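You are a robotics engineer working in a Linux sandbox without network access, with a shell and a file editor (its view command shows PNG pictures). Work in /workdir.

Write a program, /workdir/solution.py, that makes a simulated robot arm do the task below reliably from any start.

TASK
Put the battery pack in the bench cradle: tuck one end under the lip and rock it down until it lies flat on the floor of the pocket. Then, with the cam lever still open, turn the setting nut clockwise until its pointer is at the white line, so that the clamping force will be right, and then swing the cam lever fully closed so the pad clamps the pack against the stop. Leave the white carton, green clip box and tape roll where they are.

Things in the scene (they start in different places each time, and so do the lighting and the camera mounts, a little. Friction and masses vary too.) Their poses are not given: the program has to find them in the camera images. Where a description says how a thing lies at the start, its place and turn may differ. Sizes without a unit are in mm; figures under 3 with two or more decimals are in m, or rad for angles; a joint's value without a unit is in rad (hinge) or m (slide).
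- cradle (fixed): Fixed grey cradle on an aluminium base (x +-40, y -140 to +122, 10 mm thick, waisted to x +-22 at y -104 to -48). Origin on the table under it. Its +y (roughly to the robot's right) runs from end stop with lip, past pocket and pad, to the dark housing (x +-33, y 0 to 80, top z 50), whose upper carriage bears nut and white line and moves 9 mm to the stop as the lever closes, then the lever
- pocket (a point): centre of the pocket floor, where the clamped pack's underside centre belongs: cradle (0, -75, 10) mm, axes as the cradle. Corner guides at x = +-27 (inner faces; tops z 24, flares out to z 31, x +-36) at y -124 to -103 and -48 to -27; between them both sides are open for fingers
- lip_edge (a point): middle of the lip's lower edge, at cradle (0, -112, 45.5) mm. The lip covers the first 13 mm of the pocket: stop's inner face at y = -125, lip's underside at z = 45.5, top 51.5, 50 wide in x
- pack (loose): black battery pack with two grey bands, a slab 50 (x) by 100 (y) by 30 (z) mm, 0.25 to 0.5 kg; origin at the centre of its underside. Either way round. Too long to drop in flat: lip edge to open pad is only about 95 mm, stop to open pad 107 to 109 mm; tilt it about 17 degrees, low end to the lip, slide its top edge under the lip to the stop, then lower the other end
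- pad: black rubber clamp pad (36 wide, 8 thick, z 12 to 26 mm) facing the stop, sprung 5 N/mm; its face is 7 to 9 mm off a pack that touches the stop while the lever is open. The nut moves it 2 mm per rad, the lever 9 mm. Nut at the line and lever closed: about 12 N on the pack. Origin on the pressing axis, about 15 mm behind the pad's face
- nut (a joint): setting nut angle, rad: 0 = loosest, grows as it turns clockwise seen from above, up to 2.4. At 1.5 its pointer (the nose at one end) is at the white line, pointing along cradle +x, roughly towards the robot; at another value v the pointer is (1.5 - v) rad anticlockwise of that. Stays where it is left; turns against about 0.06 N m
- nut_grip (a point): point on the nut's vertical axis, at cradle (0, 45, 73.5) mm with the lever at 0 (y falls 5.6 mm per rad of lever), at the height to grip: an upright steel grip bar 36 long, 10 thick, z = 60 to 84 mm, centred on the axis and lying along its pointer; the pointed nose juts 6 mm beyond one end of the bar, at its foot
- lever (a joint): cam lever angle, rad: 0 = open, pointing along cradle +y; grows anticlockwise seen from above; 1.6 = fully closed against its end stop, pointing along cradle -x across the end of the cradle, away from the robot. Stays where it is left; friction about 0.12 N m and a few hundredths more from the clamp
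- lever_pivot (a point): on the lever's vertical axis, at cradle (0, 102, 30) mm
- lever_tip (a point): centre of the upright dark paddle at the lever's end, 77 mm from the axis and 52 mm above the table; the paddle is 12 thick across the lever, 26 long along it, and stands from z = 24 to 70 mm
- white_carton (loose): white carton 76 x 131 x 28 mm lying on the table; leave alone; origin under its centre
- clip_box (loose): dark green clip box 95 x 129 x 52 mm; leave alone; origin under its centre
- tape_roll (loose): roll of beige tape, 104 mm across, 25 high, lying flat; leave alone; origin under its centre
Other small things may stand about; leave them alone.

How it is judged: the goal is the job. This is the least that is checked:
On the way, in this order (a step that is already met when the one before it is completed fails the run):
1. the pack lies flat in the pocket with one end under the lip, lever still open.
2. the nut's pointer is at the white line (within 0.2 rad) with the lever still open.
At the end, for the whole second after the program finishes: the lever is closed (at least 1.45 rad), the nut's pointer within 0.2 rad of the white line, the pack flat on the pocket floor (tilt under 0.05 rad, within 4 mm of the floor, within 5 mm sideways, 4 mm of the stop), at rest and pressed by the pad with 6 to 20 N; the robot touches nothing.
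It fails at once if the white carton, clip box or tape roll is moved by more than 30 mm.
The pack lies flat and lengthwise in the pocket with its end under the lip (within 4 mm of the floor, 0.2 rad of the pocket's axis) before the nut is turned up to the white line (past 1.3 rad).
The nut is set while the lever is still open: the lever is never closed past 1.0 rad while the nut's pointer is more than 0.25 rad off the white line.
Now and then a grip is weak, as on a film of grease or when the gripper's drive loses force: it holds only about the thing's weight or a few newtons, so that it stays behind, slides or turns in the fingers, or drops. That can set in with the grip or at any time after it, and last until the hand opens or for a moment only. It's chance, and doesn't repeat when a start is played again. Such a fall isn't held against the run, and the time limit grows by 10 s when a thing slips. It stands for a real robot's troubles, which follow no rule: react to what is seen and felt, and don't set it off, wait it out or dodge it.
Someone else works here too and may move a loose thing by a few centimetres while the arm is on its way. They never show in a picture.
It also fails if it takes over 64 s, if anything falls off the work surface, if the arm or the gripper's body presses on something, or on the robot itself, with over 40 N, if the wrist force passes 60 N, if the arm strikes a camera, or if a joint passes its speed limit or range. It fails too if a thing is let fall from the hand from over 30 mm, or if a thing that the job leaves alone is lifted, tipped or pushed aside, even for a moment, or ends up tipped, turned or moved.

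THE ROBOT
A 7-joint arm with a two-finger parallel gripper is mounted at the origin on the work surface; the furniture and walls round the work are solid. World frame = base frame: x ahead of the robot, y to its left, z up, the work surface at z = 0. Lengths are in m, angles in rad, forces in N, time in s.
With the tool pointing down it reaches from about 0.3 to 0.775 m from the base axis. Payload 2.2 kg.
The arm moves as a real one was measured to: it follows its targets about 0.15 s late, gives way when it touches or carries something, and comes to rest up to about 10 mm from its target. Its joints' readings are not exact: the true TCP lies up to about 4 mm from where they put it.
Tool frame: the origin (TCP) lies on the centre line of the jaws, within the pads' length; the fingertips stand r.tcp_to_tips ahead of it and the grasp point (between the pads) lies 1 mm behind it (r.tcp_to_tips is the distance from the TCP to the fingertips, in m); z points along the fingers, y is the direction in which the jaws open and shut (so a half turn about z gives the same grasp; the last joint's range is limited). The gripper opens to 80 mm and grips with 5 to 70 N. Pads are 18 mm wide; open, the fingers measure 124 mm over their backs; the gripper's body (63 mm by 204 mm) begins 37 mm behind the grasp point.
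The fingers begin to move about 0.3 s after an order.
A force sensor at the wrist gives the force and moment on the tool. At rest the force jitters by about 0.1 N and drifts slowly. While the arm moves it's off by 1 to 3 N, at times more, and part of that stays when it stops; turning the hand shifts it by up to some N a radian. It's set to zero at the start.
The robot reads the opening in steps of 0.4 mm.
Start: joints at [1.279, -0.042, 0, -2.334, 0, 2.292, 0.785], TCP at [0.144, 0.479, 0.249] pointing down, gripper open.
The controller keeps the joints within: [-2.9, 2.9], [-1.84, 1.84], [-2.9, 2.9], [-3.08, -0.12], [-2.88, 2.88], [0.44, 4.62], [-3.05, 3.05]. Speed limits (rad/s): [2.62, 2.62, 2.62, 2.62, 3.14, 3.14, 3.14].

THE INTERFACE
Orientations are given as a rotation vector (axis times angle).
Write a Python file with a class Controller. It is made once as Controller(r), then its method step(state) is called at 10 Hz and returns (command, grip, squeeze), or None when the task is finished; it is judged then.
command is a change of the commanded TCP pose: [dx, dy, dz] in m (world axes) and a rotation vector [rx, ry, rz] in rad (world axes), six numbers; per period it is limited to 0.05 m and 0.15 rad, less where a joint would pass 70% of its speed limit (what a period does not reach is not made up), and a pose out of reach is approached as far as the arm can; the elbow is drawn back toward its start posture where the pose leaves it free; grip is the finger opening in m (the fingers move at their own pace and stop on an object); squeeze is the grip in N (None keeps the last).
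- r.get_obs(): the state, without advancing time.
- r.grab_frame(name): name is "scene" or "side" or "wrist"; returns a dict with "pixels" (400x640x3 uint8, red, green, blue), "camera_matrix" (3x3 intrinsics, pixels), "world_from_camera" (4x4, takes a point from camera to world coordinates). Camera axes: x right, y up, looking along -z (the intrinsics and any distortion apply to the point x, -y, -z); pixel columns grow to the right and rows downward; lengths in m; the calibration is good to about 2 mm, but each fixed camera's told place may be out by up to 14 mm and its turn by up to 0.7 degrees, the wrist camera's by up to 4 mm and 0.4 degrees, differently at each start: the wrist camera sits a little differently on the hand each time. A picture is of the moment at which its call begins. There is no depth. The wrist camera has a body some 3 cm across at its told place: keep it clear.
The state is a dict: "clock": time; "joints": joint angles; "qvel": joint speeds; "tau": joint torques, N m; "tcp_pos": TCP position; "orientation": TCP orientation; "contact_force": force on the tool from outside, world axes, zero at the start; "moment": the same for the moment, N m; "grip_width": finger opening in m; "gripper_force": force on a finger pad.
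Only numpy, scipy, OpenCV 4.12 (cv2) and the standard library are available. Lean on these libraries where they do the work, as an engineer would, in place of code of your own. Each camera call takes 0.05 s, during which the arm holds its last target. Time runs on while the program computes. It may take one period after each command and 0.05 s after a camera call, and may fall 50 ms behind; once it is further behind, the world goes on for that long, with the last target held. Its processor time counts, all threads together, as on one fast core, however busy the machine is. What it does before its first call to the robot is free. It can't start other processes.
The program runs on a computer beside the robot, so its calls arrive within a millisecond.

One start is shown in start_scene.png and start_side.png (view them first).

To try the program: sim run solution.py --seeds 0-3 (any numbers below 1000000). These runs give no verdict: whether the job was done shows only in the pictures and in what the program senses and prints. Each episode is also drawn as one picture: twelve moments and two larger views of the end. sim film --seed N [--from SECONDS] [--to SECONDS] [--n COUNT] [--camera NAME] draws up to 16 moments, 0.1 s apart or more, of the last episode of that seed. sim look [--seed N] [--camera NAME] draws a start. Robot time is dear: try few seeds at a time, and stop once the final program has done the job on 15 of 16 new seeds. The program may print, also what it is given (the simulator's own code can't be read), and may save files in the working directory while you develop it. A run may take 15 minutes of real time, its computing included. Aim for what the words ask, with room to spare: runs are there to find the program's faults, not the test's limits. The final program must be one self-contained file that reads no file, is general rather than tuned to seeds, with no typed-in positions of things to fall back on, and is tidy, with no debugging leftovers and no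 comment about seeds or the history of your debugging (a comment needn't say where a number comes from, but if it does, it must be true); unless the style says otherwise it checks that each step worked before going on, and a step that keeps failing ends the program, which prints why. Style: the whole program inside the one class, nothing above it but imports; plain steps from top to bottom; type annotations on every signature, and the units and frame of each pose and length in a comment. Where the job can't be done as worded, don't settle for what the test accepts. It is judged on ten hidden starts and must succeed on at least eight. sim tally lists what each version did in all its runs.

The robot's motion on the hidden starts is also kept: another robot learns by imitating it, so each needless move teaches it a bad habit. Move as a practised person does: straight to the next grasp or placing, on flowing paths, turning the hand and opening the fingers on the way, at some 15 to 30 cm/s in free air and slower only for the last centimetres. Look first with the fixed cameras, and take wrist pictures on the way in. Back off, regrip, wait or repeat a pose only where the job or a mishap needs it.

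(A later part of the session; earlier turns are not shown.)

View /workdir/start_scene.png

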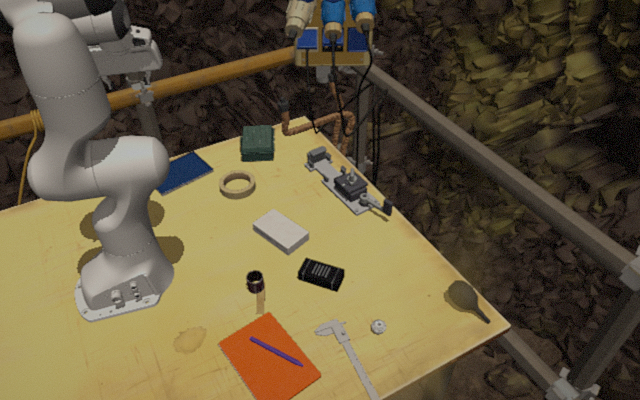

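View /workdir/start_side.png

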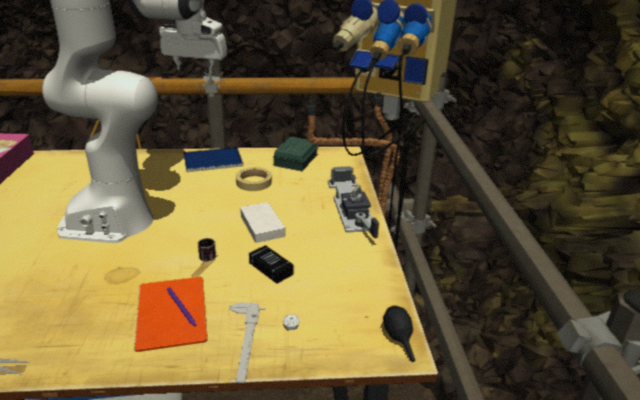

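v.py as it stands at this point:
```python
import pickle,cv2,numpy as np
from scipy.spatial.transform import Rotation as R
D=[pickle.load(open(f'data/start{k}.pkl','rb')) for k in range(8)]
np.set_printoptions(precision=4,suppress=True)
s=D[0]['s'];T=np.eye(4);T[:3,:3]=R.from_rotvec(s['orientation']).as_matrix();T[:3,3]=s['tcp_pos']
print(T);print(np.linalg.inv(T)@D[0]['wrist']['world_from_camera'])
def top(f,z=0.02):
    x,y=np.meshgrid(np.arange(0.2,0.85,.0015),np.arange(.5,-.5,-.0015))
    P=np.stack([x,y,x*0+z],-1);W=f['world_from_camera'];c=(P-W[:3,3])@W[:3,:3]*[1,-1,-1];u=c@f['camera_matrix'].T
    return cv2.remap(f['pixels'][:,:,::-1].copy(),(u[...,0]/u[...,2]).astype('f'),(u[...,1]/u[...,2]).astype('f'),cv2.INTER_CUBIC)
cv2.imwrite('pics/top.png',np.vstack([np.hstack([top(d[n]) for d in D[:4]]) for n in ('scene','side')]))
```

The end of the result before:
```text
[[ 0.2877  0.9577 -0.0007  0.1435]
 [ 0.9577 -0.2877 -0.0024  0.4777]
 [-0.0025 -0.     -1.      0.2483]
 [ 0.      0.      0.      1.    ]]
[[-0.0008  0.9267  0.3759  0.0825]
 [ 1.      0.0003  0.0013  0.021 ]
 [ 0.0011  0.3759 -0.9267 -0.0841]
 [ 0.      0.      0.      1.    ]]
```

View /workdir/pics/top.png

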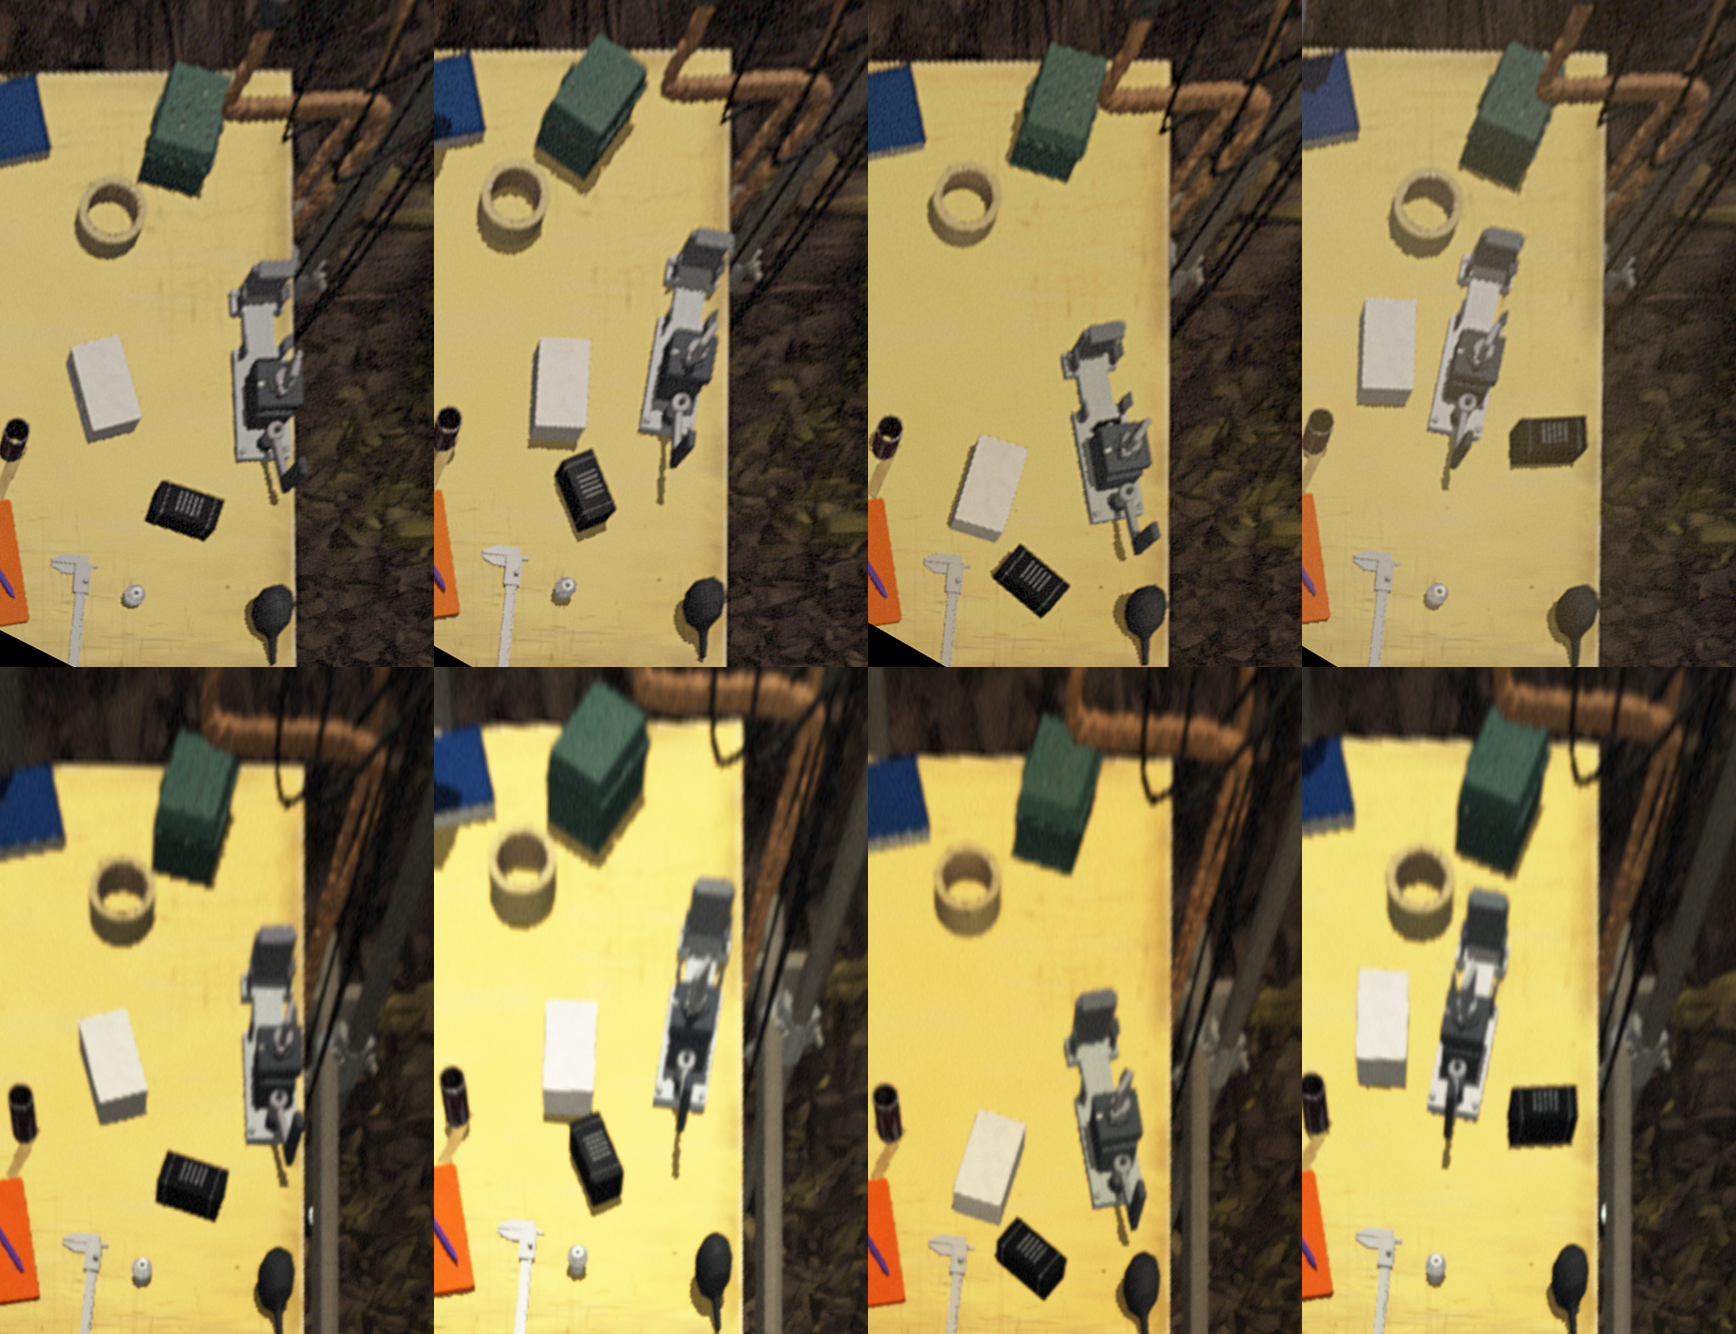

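```bash
cd /workdir; cat > probe1.py <<'E'
import numpy as np, pickle, glob
from scipy.spatial.transform import Rotation as R
class Controller:
    def __init__(self, r):
        self.r=r; self.g=self.run(); self.log=[]; self.fr=[]; self.grip=0.08
    def step(self,s):
        self.s=s
        try: return next(self.g)
        except StopIteration:
            key=int(abs(self.fix['scene']['world_from_camera'][0,3])*1e6)
            pickle.dump(dict(log=self.log,fr=self.fr,fix=self.fix),open(f'data/p1_{key}.pkl','wb')); print(key)
            return None
    def snap(self):
        s=self.r.get_obs(); f=self.r.grab_frame('wrist'); f['s']=s; self.fr.append(f)
    def go(self,p,yaw,T,hold,pics=()):
        p0,R0=self.p.copy(),self.R; R1=R.from_euler('z',yaw)*R.from_euler('x',np.pi); w=(R1*R0.inv()).as_rotvec()
        n=int(T*10)
        for i in range(1,n+1+hold):
            u=min(1,i/n);u=u*u*(3-2*u)
            q=p0+(np.array(p)-p0)*u;Q=R.from_rotvec(w*u)*R0
            c=np.r_[q-self.p,(Q*self.R.inv()).as_rotvec()];self.p,self.R=q,Q
            if i in pics: self.snap()
            self.log.append((self.s,q,Q.as_rotvec()))
            yield c,self.grip,20
        self.snap()
    def run(self):
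        self.fix={n:self.r.grab_frame(n) for n in('scene','side')}
        self.snap()
        self.p=self.s['tcp_pos'].copy();self.R=R.from_rotvec(self.s['orientation'])
        yield from self.go([.55,0,.22],np.pi/2,3,8,(20,24))
        yield from self.go([.57,0.04,.12],np.pi/2,1,8)
        self.grip=.05
        yield from self.go([.57,-.08,.12],np.pi/2,1,8)
        self.grip=.02
        yield from self.go([.57,-.05,.12],0,1.5,8)
        self.grip=0
        yield from self.go([.52,-.22,.13],-.8,1.5,8)
E
sim run probe1.py --seeds 0-2; ls data pics
```

```text
seed 0: ran (13.8 s)
  peaks (forces smoothed over 0.04 s; joint_speed as a share of its limit): {'wrist_N': 1.91, 'joint_speed': 0.47}
  printed:
    2890
seed 1: ran (13.8 s)
  peaks (forces smoothed over 0.04 s; joint_speed as a share of its limit): {'wrist_N': 1.91, 'joint_speed': 0.47}
  printed:
    16741
seed 2: ran (13.8 s)
  peaks (forces smoothed over 0.04 s; joint_speed as a share of its limit): {'wrist_N': 1.91, 'joint_speed': 0.47}; upsets: ['pack was moved 19 mm at 10.9 s']
  printed:
    10118
seed 0 drawn, picture: /workdir/pics/film_11_0.png
seed 1 drawn, picture: /workdir/pics/film_11_1.png
seed 2 drawn, picture: /workdir/pics/film_11_2.png
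3 run
data:
p1_10118.pkl
p1_16741.pkl
p1_2890.pkl
start0.pkl
start1.pkl
start2.pkl
start3.pkl
start4.pkl
start5.pkl
start6.pkl
start7.pkl

pics:
film_11_0.png
film_11_1.png
film_11_2.png
m_scene.png
m_side.png
m_wrist.png
top.png
```

```bash
cd /workdir; cat > v.py <<'E'
import pickle,cv2,numpy as np
from scipy.spatial.transform import Rotation as R
np.set_printoptions(precision=4,suppress=True,linewidth=200)
for k in (2890,16741,10118):
    d=pickle.load(open(f'data/p1_{k}.pkl','rb'))
    ims=[f['pixels'][:,:,::-1] for f in d['fr']]
    cv2.imwrite(f'pics/w{k}.png',np.vstack([np.hstack(ims[i:i+2]) for i in range(0,8,2)]))
    for f in d['fr']:
        s=f['s'];T=np.eye(4);T[:3,:3]=R.from_rotvec(s['orientation']).as_matrix();T[:3,3]=s['tcp_pos']
        M=np.linalg.inv(T)@f['world_from_camera'];print(s['clock'],M[:3,3],R.from_matrix(M[:3,:3]).as_rotvec())
for s,q,Q in d['log']:
    print(round(s['clock'],2),q,np.round((s['tcp_pos']-q)*1e3,1),np.round((R.from_rotvec(s['orientation'])*R.from_rotvec(Q).inv()).as_rotvec()*1e3,0),s['contact_force'].round(1),round(s['grip_width'],4))
E
python3 v.py
```

View /workdir/pics/w2890.png

View /workdir/pics/w16741.png

View /workdir/pics/w10118.png

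```text
0.1 [ 0.0825  0.021  -0.0841] [2.0102 2.0114 0.3936]
2.05 [ 0.0825  0.021  -0.0841] [2.0102 2.0115 0.3936]
2.5 [ 0.0825  0.021  -0.0841] [2.0102 2.0114 0.3936]
4.05 [ 0.0825  0.021  -0.0841] [2.0102 2.0115 0.3936]
5.9 [ 0.0825  0.021  -0.0841] [2.0102 2.0114 0.3936]
7.75 [ 0.0825  0.021  -0.0841] [2.0102 2.0115 0.3936]
10.1 [ 0.0825  0.021  -0.0841] [2.0102 2.0114 0.3936]
12.45 [ 0.0825  0.021  -0.0841] [2.0102 2.0114 0.3936]
0.1 [ 0.0825  0.021  -0.0841] [2.0102 2.0114 0.3936]
2.05 [ 0.0825  0.021  -0.0841] [2.0102 2.0115 0.3936]
2.5 [ 0.0825  0.021  -0.0841] [2.0102 2.0115 0.3936]
4.05 [ 0.0825  0.021  -0.0841] [2.0102 2.0114 0.3936]
5.9 [ 0.0825  0.021  -0.0841] [2.0102 2.0115 0.3936]
7.75 [ 0.0825  0.021  -0.0841] [2.0102 2.0115 0.3936]
10.1 [ 0.0825  0.021  -0.0841] [2.0102 2.0115 0.3936]
12.45 [ 0.0825  0.021  -0.0841] [2.0102 2.0115 0.3936]
0.1 [ 0.0825  0.021  -0.0841] [2.0102 2.0115 0.3936]
2.05 [ 0.0825  0.021  -0.0841] [2.0102 2.0115 0.3936]
2.5 [ 0.0825  0.021  -0.0841] [2.0102 2.0115 0.3936]
4.05 [ 0.0825  0.021  -0.0841] [2.0102 2.0115 0.3936]
5.9 [ 0.0825  0.021  -0.0841] [2.0102 2.0115 0.3936]
7.75 [ 0.0825  0.021  -0.0841] [2.0102 2.0115 0.3936]
10.1 [ 0.0825  0.021  -0.0841] [2.0103 2.0114 0.3936]
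12.45 [ 0.0825  0.021  -0.0841] [2.0102 2.0115 0.3936]
0.0 [0.1448 0.4761 0.2482] [-1.3  1.6  0.1] [-0.  0. -1.] [0. 0. 0.] 0.0805
0.25 [0.1487 0.4716 0.2479] [-5.2  6.1  0.4] [-0.  0. -4.] [-0.1 -0.2  0.1] 0.0805
0.35 [0.1549 0.4643 0.2475] [-11.2  13.2   0.7] [-0.  0. -9.] [-0.5 -0.1  0.1] 0.0805
0.45 [0.1632 0.4545 0.2469] [-17.5  21.4   0.2] [ -3.   1. -19.] [-0.2  0.  -0.5] 0.0805
0.55 [0.1736 0.4423 0.2462] [-22.4  29.3  -1.5] [ -8.   3. -30.] [-0.2  0.9  0.7] 0.0801
0.65 [0.1858 0.428  0.2453] [-25.8  36.1  -2.9] [-14.   6. -38.] [-1.2  1.5  0. ] 0.0801
0.75 [0.1995 0.4118 0.2444] [-28.8  41.6  -3.2] [-18.   9. -45.] [ 0.1 -0.2 -0.6] 0.0801
0.85 [0.2148 0.3939 0.2433] [-32.   46.1  -2.5] [-21.  13. -52.] [0.1 0.1 0.1] 0.0801
0.95 [0.2313 0.3745 0.2422] [-35.3  49.5  -1.6] [-23.  17. -57.] [-0.3  0.2  0.3] 0.0801
1.05 [0.2489 0.3538 0.241 ] [-38.1  52.1  -0.9] [-26.  20. -61.] [-0.  -0.5  0.3] 0.0801
1.15 [0.2674 0.3321 0.2397] [-40.4  54.1  -0.4] [-28.  22. -65.] [-0.6 -0.9  2. ] 0.0801
1.25 [0.2866 0.3095 0.2383] [-42.3  55.9  -0.1] [-28.  24. -68.] [-0.4 -0.6 -1. ] 0.0801
1.35 [0.3063 0.2863 0.237 ] [-43.8  57.2   0.2] [-27.  25. -71.] [-1.7 -0.4 -2. ] 0.0801
1.45 [0.3264 0.2627 0.2356] [-45.   58.1   0.4] [-25.  26. -73.] [ 0.1  0.7 -2.1] 0.0801
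1.55 [0.3467 0.2388 0.2341] [-46.   58.4   0.7] [-22.  26. -75.] [ 0.6  1.  -1.3] 0.0801
1.65 [0.367  0.215  0.2327] [-46.7  58.2   1.2] [-19.  26. -76.] [-0.3  0.2 -0.3] 0.0801
1.75 [0.3871 0.1914 0.2313] [-47.3  57.6   1.7] [-15.  25. -76.] [ 0.1 -1.  -0.6] 0.0801
1.85 [0.4069 0.1681 0.23  ] [-48.7  56.1   2.5] [ -8.  24. -76.] [ 0.8  0.3 -0.9] 0.0801
1.95 [0.4261 0.1456 0.2286] [-51.1  54.    3.8] [  1.  21. -75.] [-2.3 -0.1 -0.1] 0.0801
2.05 [0.4446 0.1238 0.2273] [-52.6  51.7   6. ] [ 10.  16. -72.] [ 0.5 -1.   0.4] 0.0801
2.2 [0.4622 0.1032 0.2261] [-45.4  40.    7.3] [ 10.   8. -62.] [ 0.4 -0.1 -0.8] 0.0801
2.3 [0.4787 0.0838 0.225 ] [-49.4  45.2   7.3] [  3.   4. -56.] [ 0.9  0.8 -0.1] 0.0801
2.4 [0.4939 0.0659 0.2239] [-49.2  45.5   7.4] [ -1.   0. -52.] [-2.1  1.3  0.3] 0.0801
2.5 [0.5077 0.0497 0.2229] [-45.9  40.7   7.5] [ -2.  -1. -51.] [ 0.  -0.4  0. ] 0.0801
2.65 [0.5199 0.0354 0.2221] [-35.6  28.    6.5] [ -2.  -3. -45.] [ 0.7 -1.  -0.7] 0.0801
2.75 [0.5302 0.0232 0.2214] [-35.6  30.5   5.4] [ -4.  -3. -41.] [-0.3  1.5 -1.5] 0.0801
2.85 [0.5386 0.0134 0.2208] [-32.3  28.5   5.2] [ -4.  -7. -37.] [-0.9  1.3 -0.2] 0.0801
2.95 [0.5448 0.0061 0.2204] [-26.5  21.3   5.1] [ -5. -12. -34.] [-0.1 -0.8  0.6] 0.0801
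3.05 [0.5487 0.0016 0.2201] [-20.   12.9   4.4] [ -7. -16. -30.] [ 0.5 -1.9  0.4] 0.0801
3.15 [0.55 0.   0.22] [-13.1   6.2   3.2] [ -9. -19. -24.] [ 1.1 -0.8  0.7] 0.0801
3.25 [0.55 0.   0.22] [-7.   1.6  1.8] [-11. -21. -18.] [-0.1 -0.6  0.1] 0.0801
3.35 [0.55 0.   0.22] [-3.4 -0.4  0.6] [-13. -21. -14.] [ 0.8 -0.7  0.5] 0.0801
3.45 [0.55 0.   0.22] [-2.1 -0.4 -0. ] [-12. -20. -12.] [-0.1  0.  -0.1] 0.0801
3.55 [0.55 0.   0.22] [-1.8  0.4 -0.1] [-10. -19. -11.] [0.3 0.1 0.2] 0.0801
3.65 [0.55 0.   0.22] [-1.5  0.8 -0.3] [ -8. -19. -11.] [ 0.  -0.2 -0. ] 0.0801
3.75 [0.55 0.   0.22] [-1.4  0.9 -0.5] [ -6. -19. -11.] [-0.2  0.1  0.4] 0.0801
3.85 [0.55 0.   0.22] [-1.3  1.  -0.7] [ -5. -18. -11.] [-0.2  0.1  0.5] 0.0801
3.95 [0.55 0.   0.22] [-1.1  1.2 -0.8] [ -3. -18. -11.] [0.2 0.2 0.4] 0.0801
4.05 [0.5506 0.0011 0.2172] [-1.5  0.3  1.8] [ -1. -18. -11.] [ 0.3 -0.3  0.1] 0.0801
4.2 [0.5521 0.0042 0.2096] [-2.9 -2.5  9.2] [  1. -18. -11.] [-0.1 -0.1  0.3] 0.0801
4.3 [0.5543 0.0086 0.1984] [-5.2 -6.4 20.1] [  3. -17. -10.] [ 0.4 -0.3  0.4] 0.0801
4.4 [0.557  0.0141 0.1848] [-8.5 -9.8 31. ] [  3. -12.  -7.] [-0.6 -0.3  0.5] 0.0801
4.5 [0.56 0.02 0.17] [-13.1 -12.2  38.1] [1. 2. 0.] [-1.5  1.1  2.2] 0.0801
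4.6 [0.563  0.0259 0.1552] [-16.4 -13.5  40.7] [-4. 12.  9.] [ 0.1 -0.1  1.1] 0.0801
4.7 [0.5657 0.0314 0.1416] [-17.3 -13.2  39.2] [-6. 15. 15.] [-0.3 -0.7  1.5] 0.0801
4.8 [0.5679 0.0358 0.1304] [-16.8 -11.7  34.5] [-8. 16. 18.] [ 0.6  0.9 -0.6] 0.0801
4.9 [0.5694 0.0389 0.1228] [-15.2  -9.2  27.1] [-10.  17.  20.] [-0.1 -0.1 -0.5] 0.0801
5.0 [0.57 0.04 0.12] [-12.7  -5.6  17. ] [-11.  17.  20.] [-0.7 -0.2 -2.7] 0.0801
5.1 [0.57 0.04 0.12] [-10.1  -2.2   7.3] [-12.  17.  20.] [ 1.  -0.4 -1.8] 0.0801
5.2 [0.57 0.04 0.12] [-8.  -0.4  1.7] [-12.  17.  19.] [ 0.3  0.5 -1.5] 0.0801
5.3 [0.57 0.04 0.12] [-6.5 -0.1  0.4] [-11.  17.  18.] [-0.   0.4 -0.8] 0.0801
5.4 [0.57 0.04 0.12] [-5.4 -0.4  1.1] [-8. 15. 16.] [-0.2  0.5  0.1] 0.0801
5.5 [0.57 0.04 0.12] [-4.9 -0.5  1.3] [-6. 14. 15.] [-0.4 -0.1 -0. ] 0.0801
5.6 [0.57 0.04 0.12] [-5.  -0.2  1.1] [-4. 15. 13.] [-0.1  0.5  0.1] 0.0801
5.7 [0.57 0.04 0.12] [-5.1  0.3  0.9] [-1. 15. 12.] [0.2 0.  0.3] 0.0801
5.8 [0.57 0.04 0.12] [-5.   0.6  0.8] [ 1. 15. 11.] [ 0.1 -0.1  0.1] 0.0801
5.9 [0.57   0.0366 0.12  ] [-5.   4.1  0.7] [ 2. 15. 10.] [ 0.  -0.   0.1] 0.0801
6.05 [0.57   0.0275 0.12  ] [-4.9 13.4  0.6] [ 5. 16.  8.] [-0.5  0.4  0.4] 0.0801
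6.15 [0.57   0.0141 0.12  ] [-4.8 25.5  0.6] [ 6. 16.  6.] [-0.1  1.4 -0. ] 0.0801
6.25 [ 0.57   -0.0022  0.12  ] [-4.5 36.2  0.5] [ 6. 16. -4.] [-0.2  0.   0.2] 0.0801
6.35 [ 0.57 -0.02  0.12] [-3.9 42.6  0.5] [  5.  16. -16.] [-0.1  3.2  0.1] 0.0737
6.45 [ 0.57   -0.0378  0.12  ] [-3.5 44.3  0.5] [  5.  16. -22.] [1.4 0.5 1. ] 0.0643
6.55 [ 0.57   -0.0541  0.12  ] [-3.6 42.1  0.5] [  5.  16. -25.] [ 1.6  0.1 -0.5] 0.0544
6.65 [ 0.57   -0.0675  0.12  ] [-4.3 37.1  0.6] [  6.  15. -27.] [-0.4 -1.2 -1.9] 0.0507
6.75 [ 0.57   -0.0766  0.12  ] [-5.  29.1  0.9] [  6.  14. -27.] [ 1.5  0.4 -0.2] 0.0499
6.85 [ 0.57 -0.08  0.12] [-5.5 18.   1.6] [  6.  12. -26.] [ 0.8 -0.6  0.7] 0.0499
6.95 [ 0.57 -0.08  0.12] [-5.8  7.   2.4] [  7.  10. -26.] [ 0.4 -0.6  0.1] 0.0499
7.05 [ 0.57 -0.08  0.12] [-5.9  1.3  2.9] [  7.   8. -25.] [-0.  -0.6  0.1] 0.0499
7.15 [ 0.57 -0.08  0.12] [-5.8  1.2  2.9] [  8.   8. -23.] [ 0.5 -0.2  0.5] 0.0499
7.25 [ 0.57 -0.08  0.12] [-5.6  3.3  2.7] [ 10.   8. -19.] [-0.3  0.   0. ] 0.0499
7.35 [ 0.57 -0.08  0.12] [-5.5  4.3  2.6] [ 10.   8. -16.] [-0.2  0.4 -0. ] 0.0499
7.45 [ 0.57 -0.08  0.12] [-5.5  3.9  2.6] [ 10.   9. -15.] [ 0.  -0.1 -0. ] 0.0499
7.55 [ 0.57 -0.08  0.12] [-5.6  3.4  2.5] [ 10.   9. -15.] [ 0.2 -0.   0.2] 0.0499
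7.65 [ 0.57 -0.08  0.12] [-5.6  3.2  2.5] [ 10.   9. -13.] [-0.2 -0.2  0. ] 0.0499
7.75 [ 0.57   -0.0796  0.12  ] [-5.5  2.9  2.5] [11.  9.  8.] [-0.2  0.1 -0.3] 0.0499
7.9 [ 0.57   -0.0785  0.12  ] [-5.5  1.9  2.4] [11.  8. 66.] [-0.4  0.1 -0.3] 0.0499
8.0 [ 0.57   -0.0769  0.12  ] [-5.5  0.2  2.4] [ 12.   8. 151.] [ 0.1 -0.   0.2] 0.0499
8.1 [ 0.57   -0.0747  0.12  ] [-5.5 -1.9  2.4] [ 13.   7. 237.] [ 0.7 -0.2  1.3] 0.0499
8.2 [ 0.57   -0.0722  0.12  ] [-5.4 -4.   2.4] [ 13.   7. 311.] [ 0.2 -0.4  0.5] 0.0438
8.3 [ 0.57   -0.0694  0.12  ] [-5.3 -5.7  2.4] [ 13.   6. 372.] [-0.3  0.1  0.3] 0.0344
8.4 [ 0.57   -0.0665  0.12  ] [-4.9 -5.7  2.4] [ 13.   6. 419.] [ 0.8 -0.  -0.2] 0.0242
8.5 [ 0.57   -0.0635  0.12  ] [-4.4 -5.6  2.6] [ 10.   7. 450.] [ 0.5 -1.3 -0.4] 0.0204
8.6 [ 0.57   -0.0606  0.12  ] [-4.  -5.8  2.7] [  7.   8. 465.] [ 0.9 -0.4 -1.2] 0.02
8.7 [ 0.57   -0.0578  0.12  ] [-3.7 -5.7  2.7] [  6.   8. 465.] [ 0.7 -0.6 -0.2] 0.02
8.8 [ 0.57   -0.0553  0.12  ] [-3.4 -5.3  2.6] [  5.   8. 449.] [-0.1 -0.5  0.8] 0.02
8.9 [ 0.57   -0.0531  0.12  ] [-3.1 -4.6  2.5] [  4.   8. 415.] [-0.2  0.2  0.5] 0.02
9.0 [ 0.57   -0.0515  0.12  ] [-2.8 -3.7  2.4] [  3.   8. 362.] [-2.  -0.3  0.2] 0.02
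9.1 [ 0.57   -0.0504  0.12  ] [-2.6 -2.4  2.4] [  2.   8. 292.] [-0.8 -1.  -0.1] 0.02
9.2 [ 0.57 -0.05  0.12] [-2.4 -1.   2.4] [  1.   8. 206.] [ 0.5  0.2 -1.4] 0.02
9.3 [ 0.57 -0.05  0.12] [-2.3  0.2  2.4] [ -1.   8. 125.] [ 0.  -0.7 -0.1] 0.02
9.4 [ 0.57 -0.05  0.12] [-2.3  0.8  2.4] [-1.  8. 74.] [-0.5  0.1  0.5] 0.02
9.5 [ 0.57 -0.05  0.12] [-2.3  0.8  2.4] [-1.  8. 49.] [-0.5 -0.7 -0.3] 0.02
9.6 [ 0.57 -0.05  0.12] [-2.3  0.8  2.4] [-1.  8. 38.] [-0.5 -1.1 -0.1] 0.02
9.7 [ 0.57 -0.05  0.12] [-2.3  0.8  2.4] [-1.  8. 32.] [-0.4 -0.6  0.2] 0.02
9.8 [ 0.57 -0.05  0.12] [-2.3  0.9  2.3] [-1.  8. 29.] [-0.4 -0.7  0.1] 0.02
9.9 [ 0.57 -0.05  0.12] [-2.3  1.4  2.2] [ 0.  8. 27.] [-0.6 -0.4  0.1] 0.02
10.0 [ 0.57 -0.05  0.12] [-2.4  1.8  1.9] [ 2.  9. 26.] [-0.8 -0.3  0.3] 0.02
10.1 [ 0.5694 -0.0522  0.1201] [-1.9  4.1  1.5] [ 5.  9. 34.] [-0.6 -0.4 -0.3] 0.02
10.25 [ 0.5676 -0.0583  0.1205] [-0.2 10.3  0.7] [ 9.  9. 60.] [-0.5 -0.7 -0.2] 0.02
10.35 [ 0.5648 -0.0677  0.121 ] [ 2.4 18.8 -0. ] [ 9.  9. 99.] [-0.7 -0.  -0.2] 0.02
10.45 [ 0.5612 -0.0798  0.1218] [ 5.5 26.8 -0.8] [  9.   9. 139.] [-0.6  0.4  0. ] 0.02
10.55 [ 0.557  -0.0941  0.1226] [ 8.4 33.1 -2. ] [ 10.  10. 175.] [ 0.1  0.9 -0.6] 0.014
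10.65 [ 0.5524 -0.1098  0.1235] [10.7 37.5 -3.8] [ 10.  12. 204.] [ 0.5  0.5 -1.3] 0.0042
10.75 [ 0.5475 -0.1265  0.1245] [12.4 39.7 -5.4] [ 10.  14. 226.] [ 0.2  1.  -0.3] 0.0004
10.85 [ 0.5425 -0.1435  0.1255] [13.6 40.2 -6.7] [  7.  16. 240.] [-0.9 -1.   0.5] 0.0004
10.95 [ 0.5376 -0.1602  0.1265] [13.9 39.6 -7.2] [  4.  17. 247.] [-0.3 -0.9  0.7] 0.0004
11.05 [ 0.533  -0.1759  0.1274] [13.5 37.9 -6.9] [  1.  18. 246.] [-1.   0.5  1.9] 0.0004
11.15 [ 0.5288 -0.1902  0.1282] [12.5 34.9 -6.3] [ -2.  18. 237.] [-1.5  0.3 -0.1] 0.0004
11.25 [ 0.5252 -0.2023  0.129 ] [10.9 30.5 -5.7] [ -6.  18. 219.] [-2.  -0.7 -0.2] 0.0004
11.35 [ 0.5224 -0.2117  0.1295] [ 8.9 24.8 -5.3] [ -8.  17. 193.] [-2.3 -1.1 -0.9] 0.0004
11.45 [ 0.5206 -0.2178  0.1299] [ 6.2 18.1 -5.1] [-10.  17. 159.] [-0.5 -0.3  1. ] 0.0004
11.55 [ 0.52 -0.22  0.13] [ 3.  10.1 -4.8] [-11.  17. 117.] [-0.7 -0.8  0.7] 0.0004
11.65 [ 0.52 -0.22  0.13] [ 0.3  3.1 -4.5] [-12.  16.  76.] [-1.1 -1.  -0.3] 0.0004
11.75 [ 0.52 -0.22  0.13] [-1.2 -0.8 -4.1] [-12.  15.  51.] [-0.7 -0.2  0.4] 0.0004
11.85 [ 0.52 -0.22  0.13] [-1.4 -1.5 -4. ] [-11.  15.  39.] [-0.7 -0.8  0.6] 0.0004
11.95 [ 0.52 -0.22  0.13] [-0.9 -0.  -4.2] [-9. 14. 33.] [-0.8 -0.1  1.1] 0.0004
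12.05 [ 0.52 -0.22  0.13] [-0.5  1.1 -4.4] [-6. 13. 30.] [-0.7 -0.2  0.2] 0.0004
12.15 [ 0.52 -0.22  0.13] [-0.5  1.3 -4.5] [-3. 12. 28.] [-0.7  0.1  0.1] 0.0004
12.25 [ 0.52 -0.22  0.13] [-0.5  1.2 -4.5] [-1. 11. 26.] [-0.6 -0.3 -0. ] 0.0004
12.35 [ 0.52 -0.22  0.13] [-0.4  1.4 -4.5] [ 2. 10. 24.] [-0.7 -0.3  0.1] 0.0004
```

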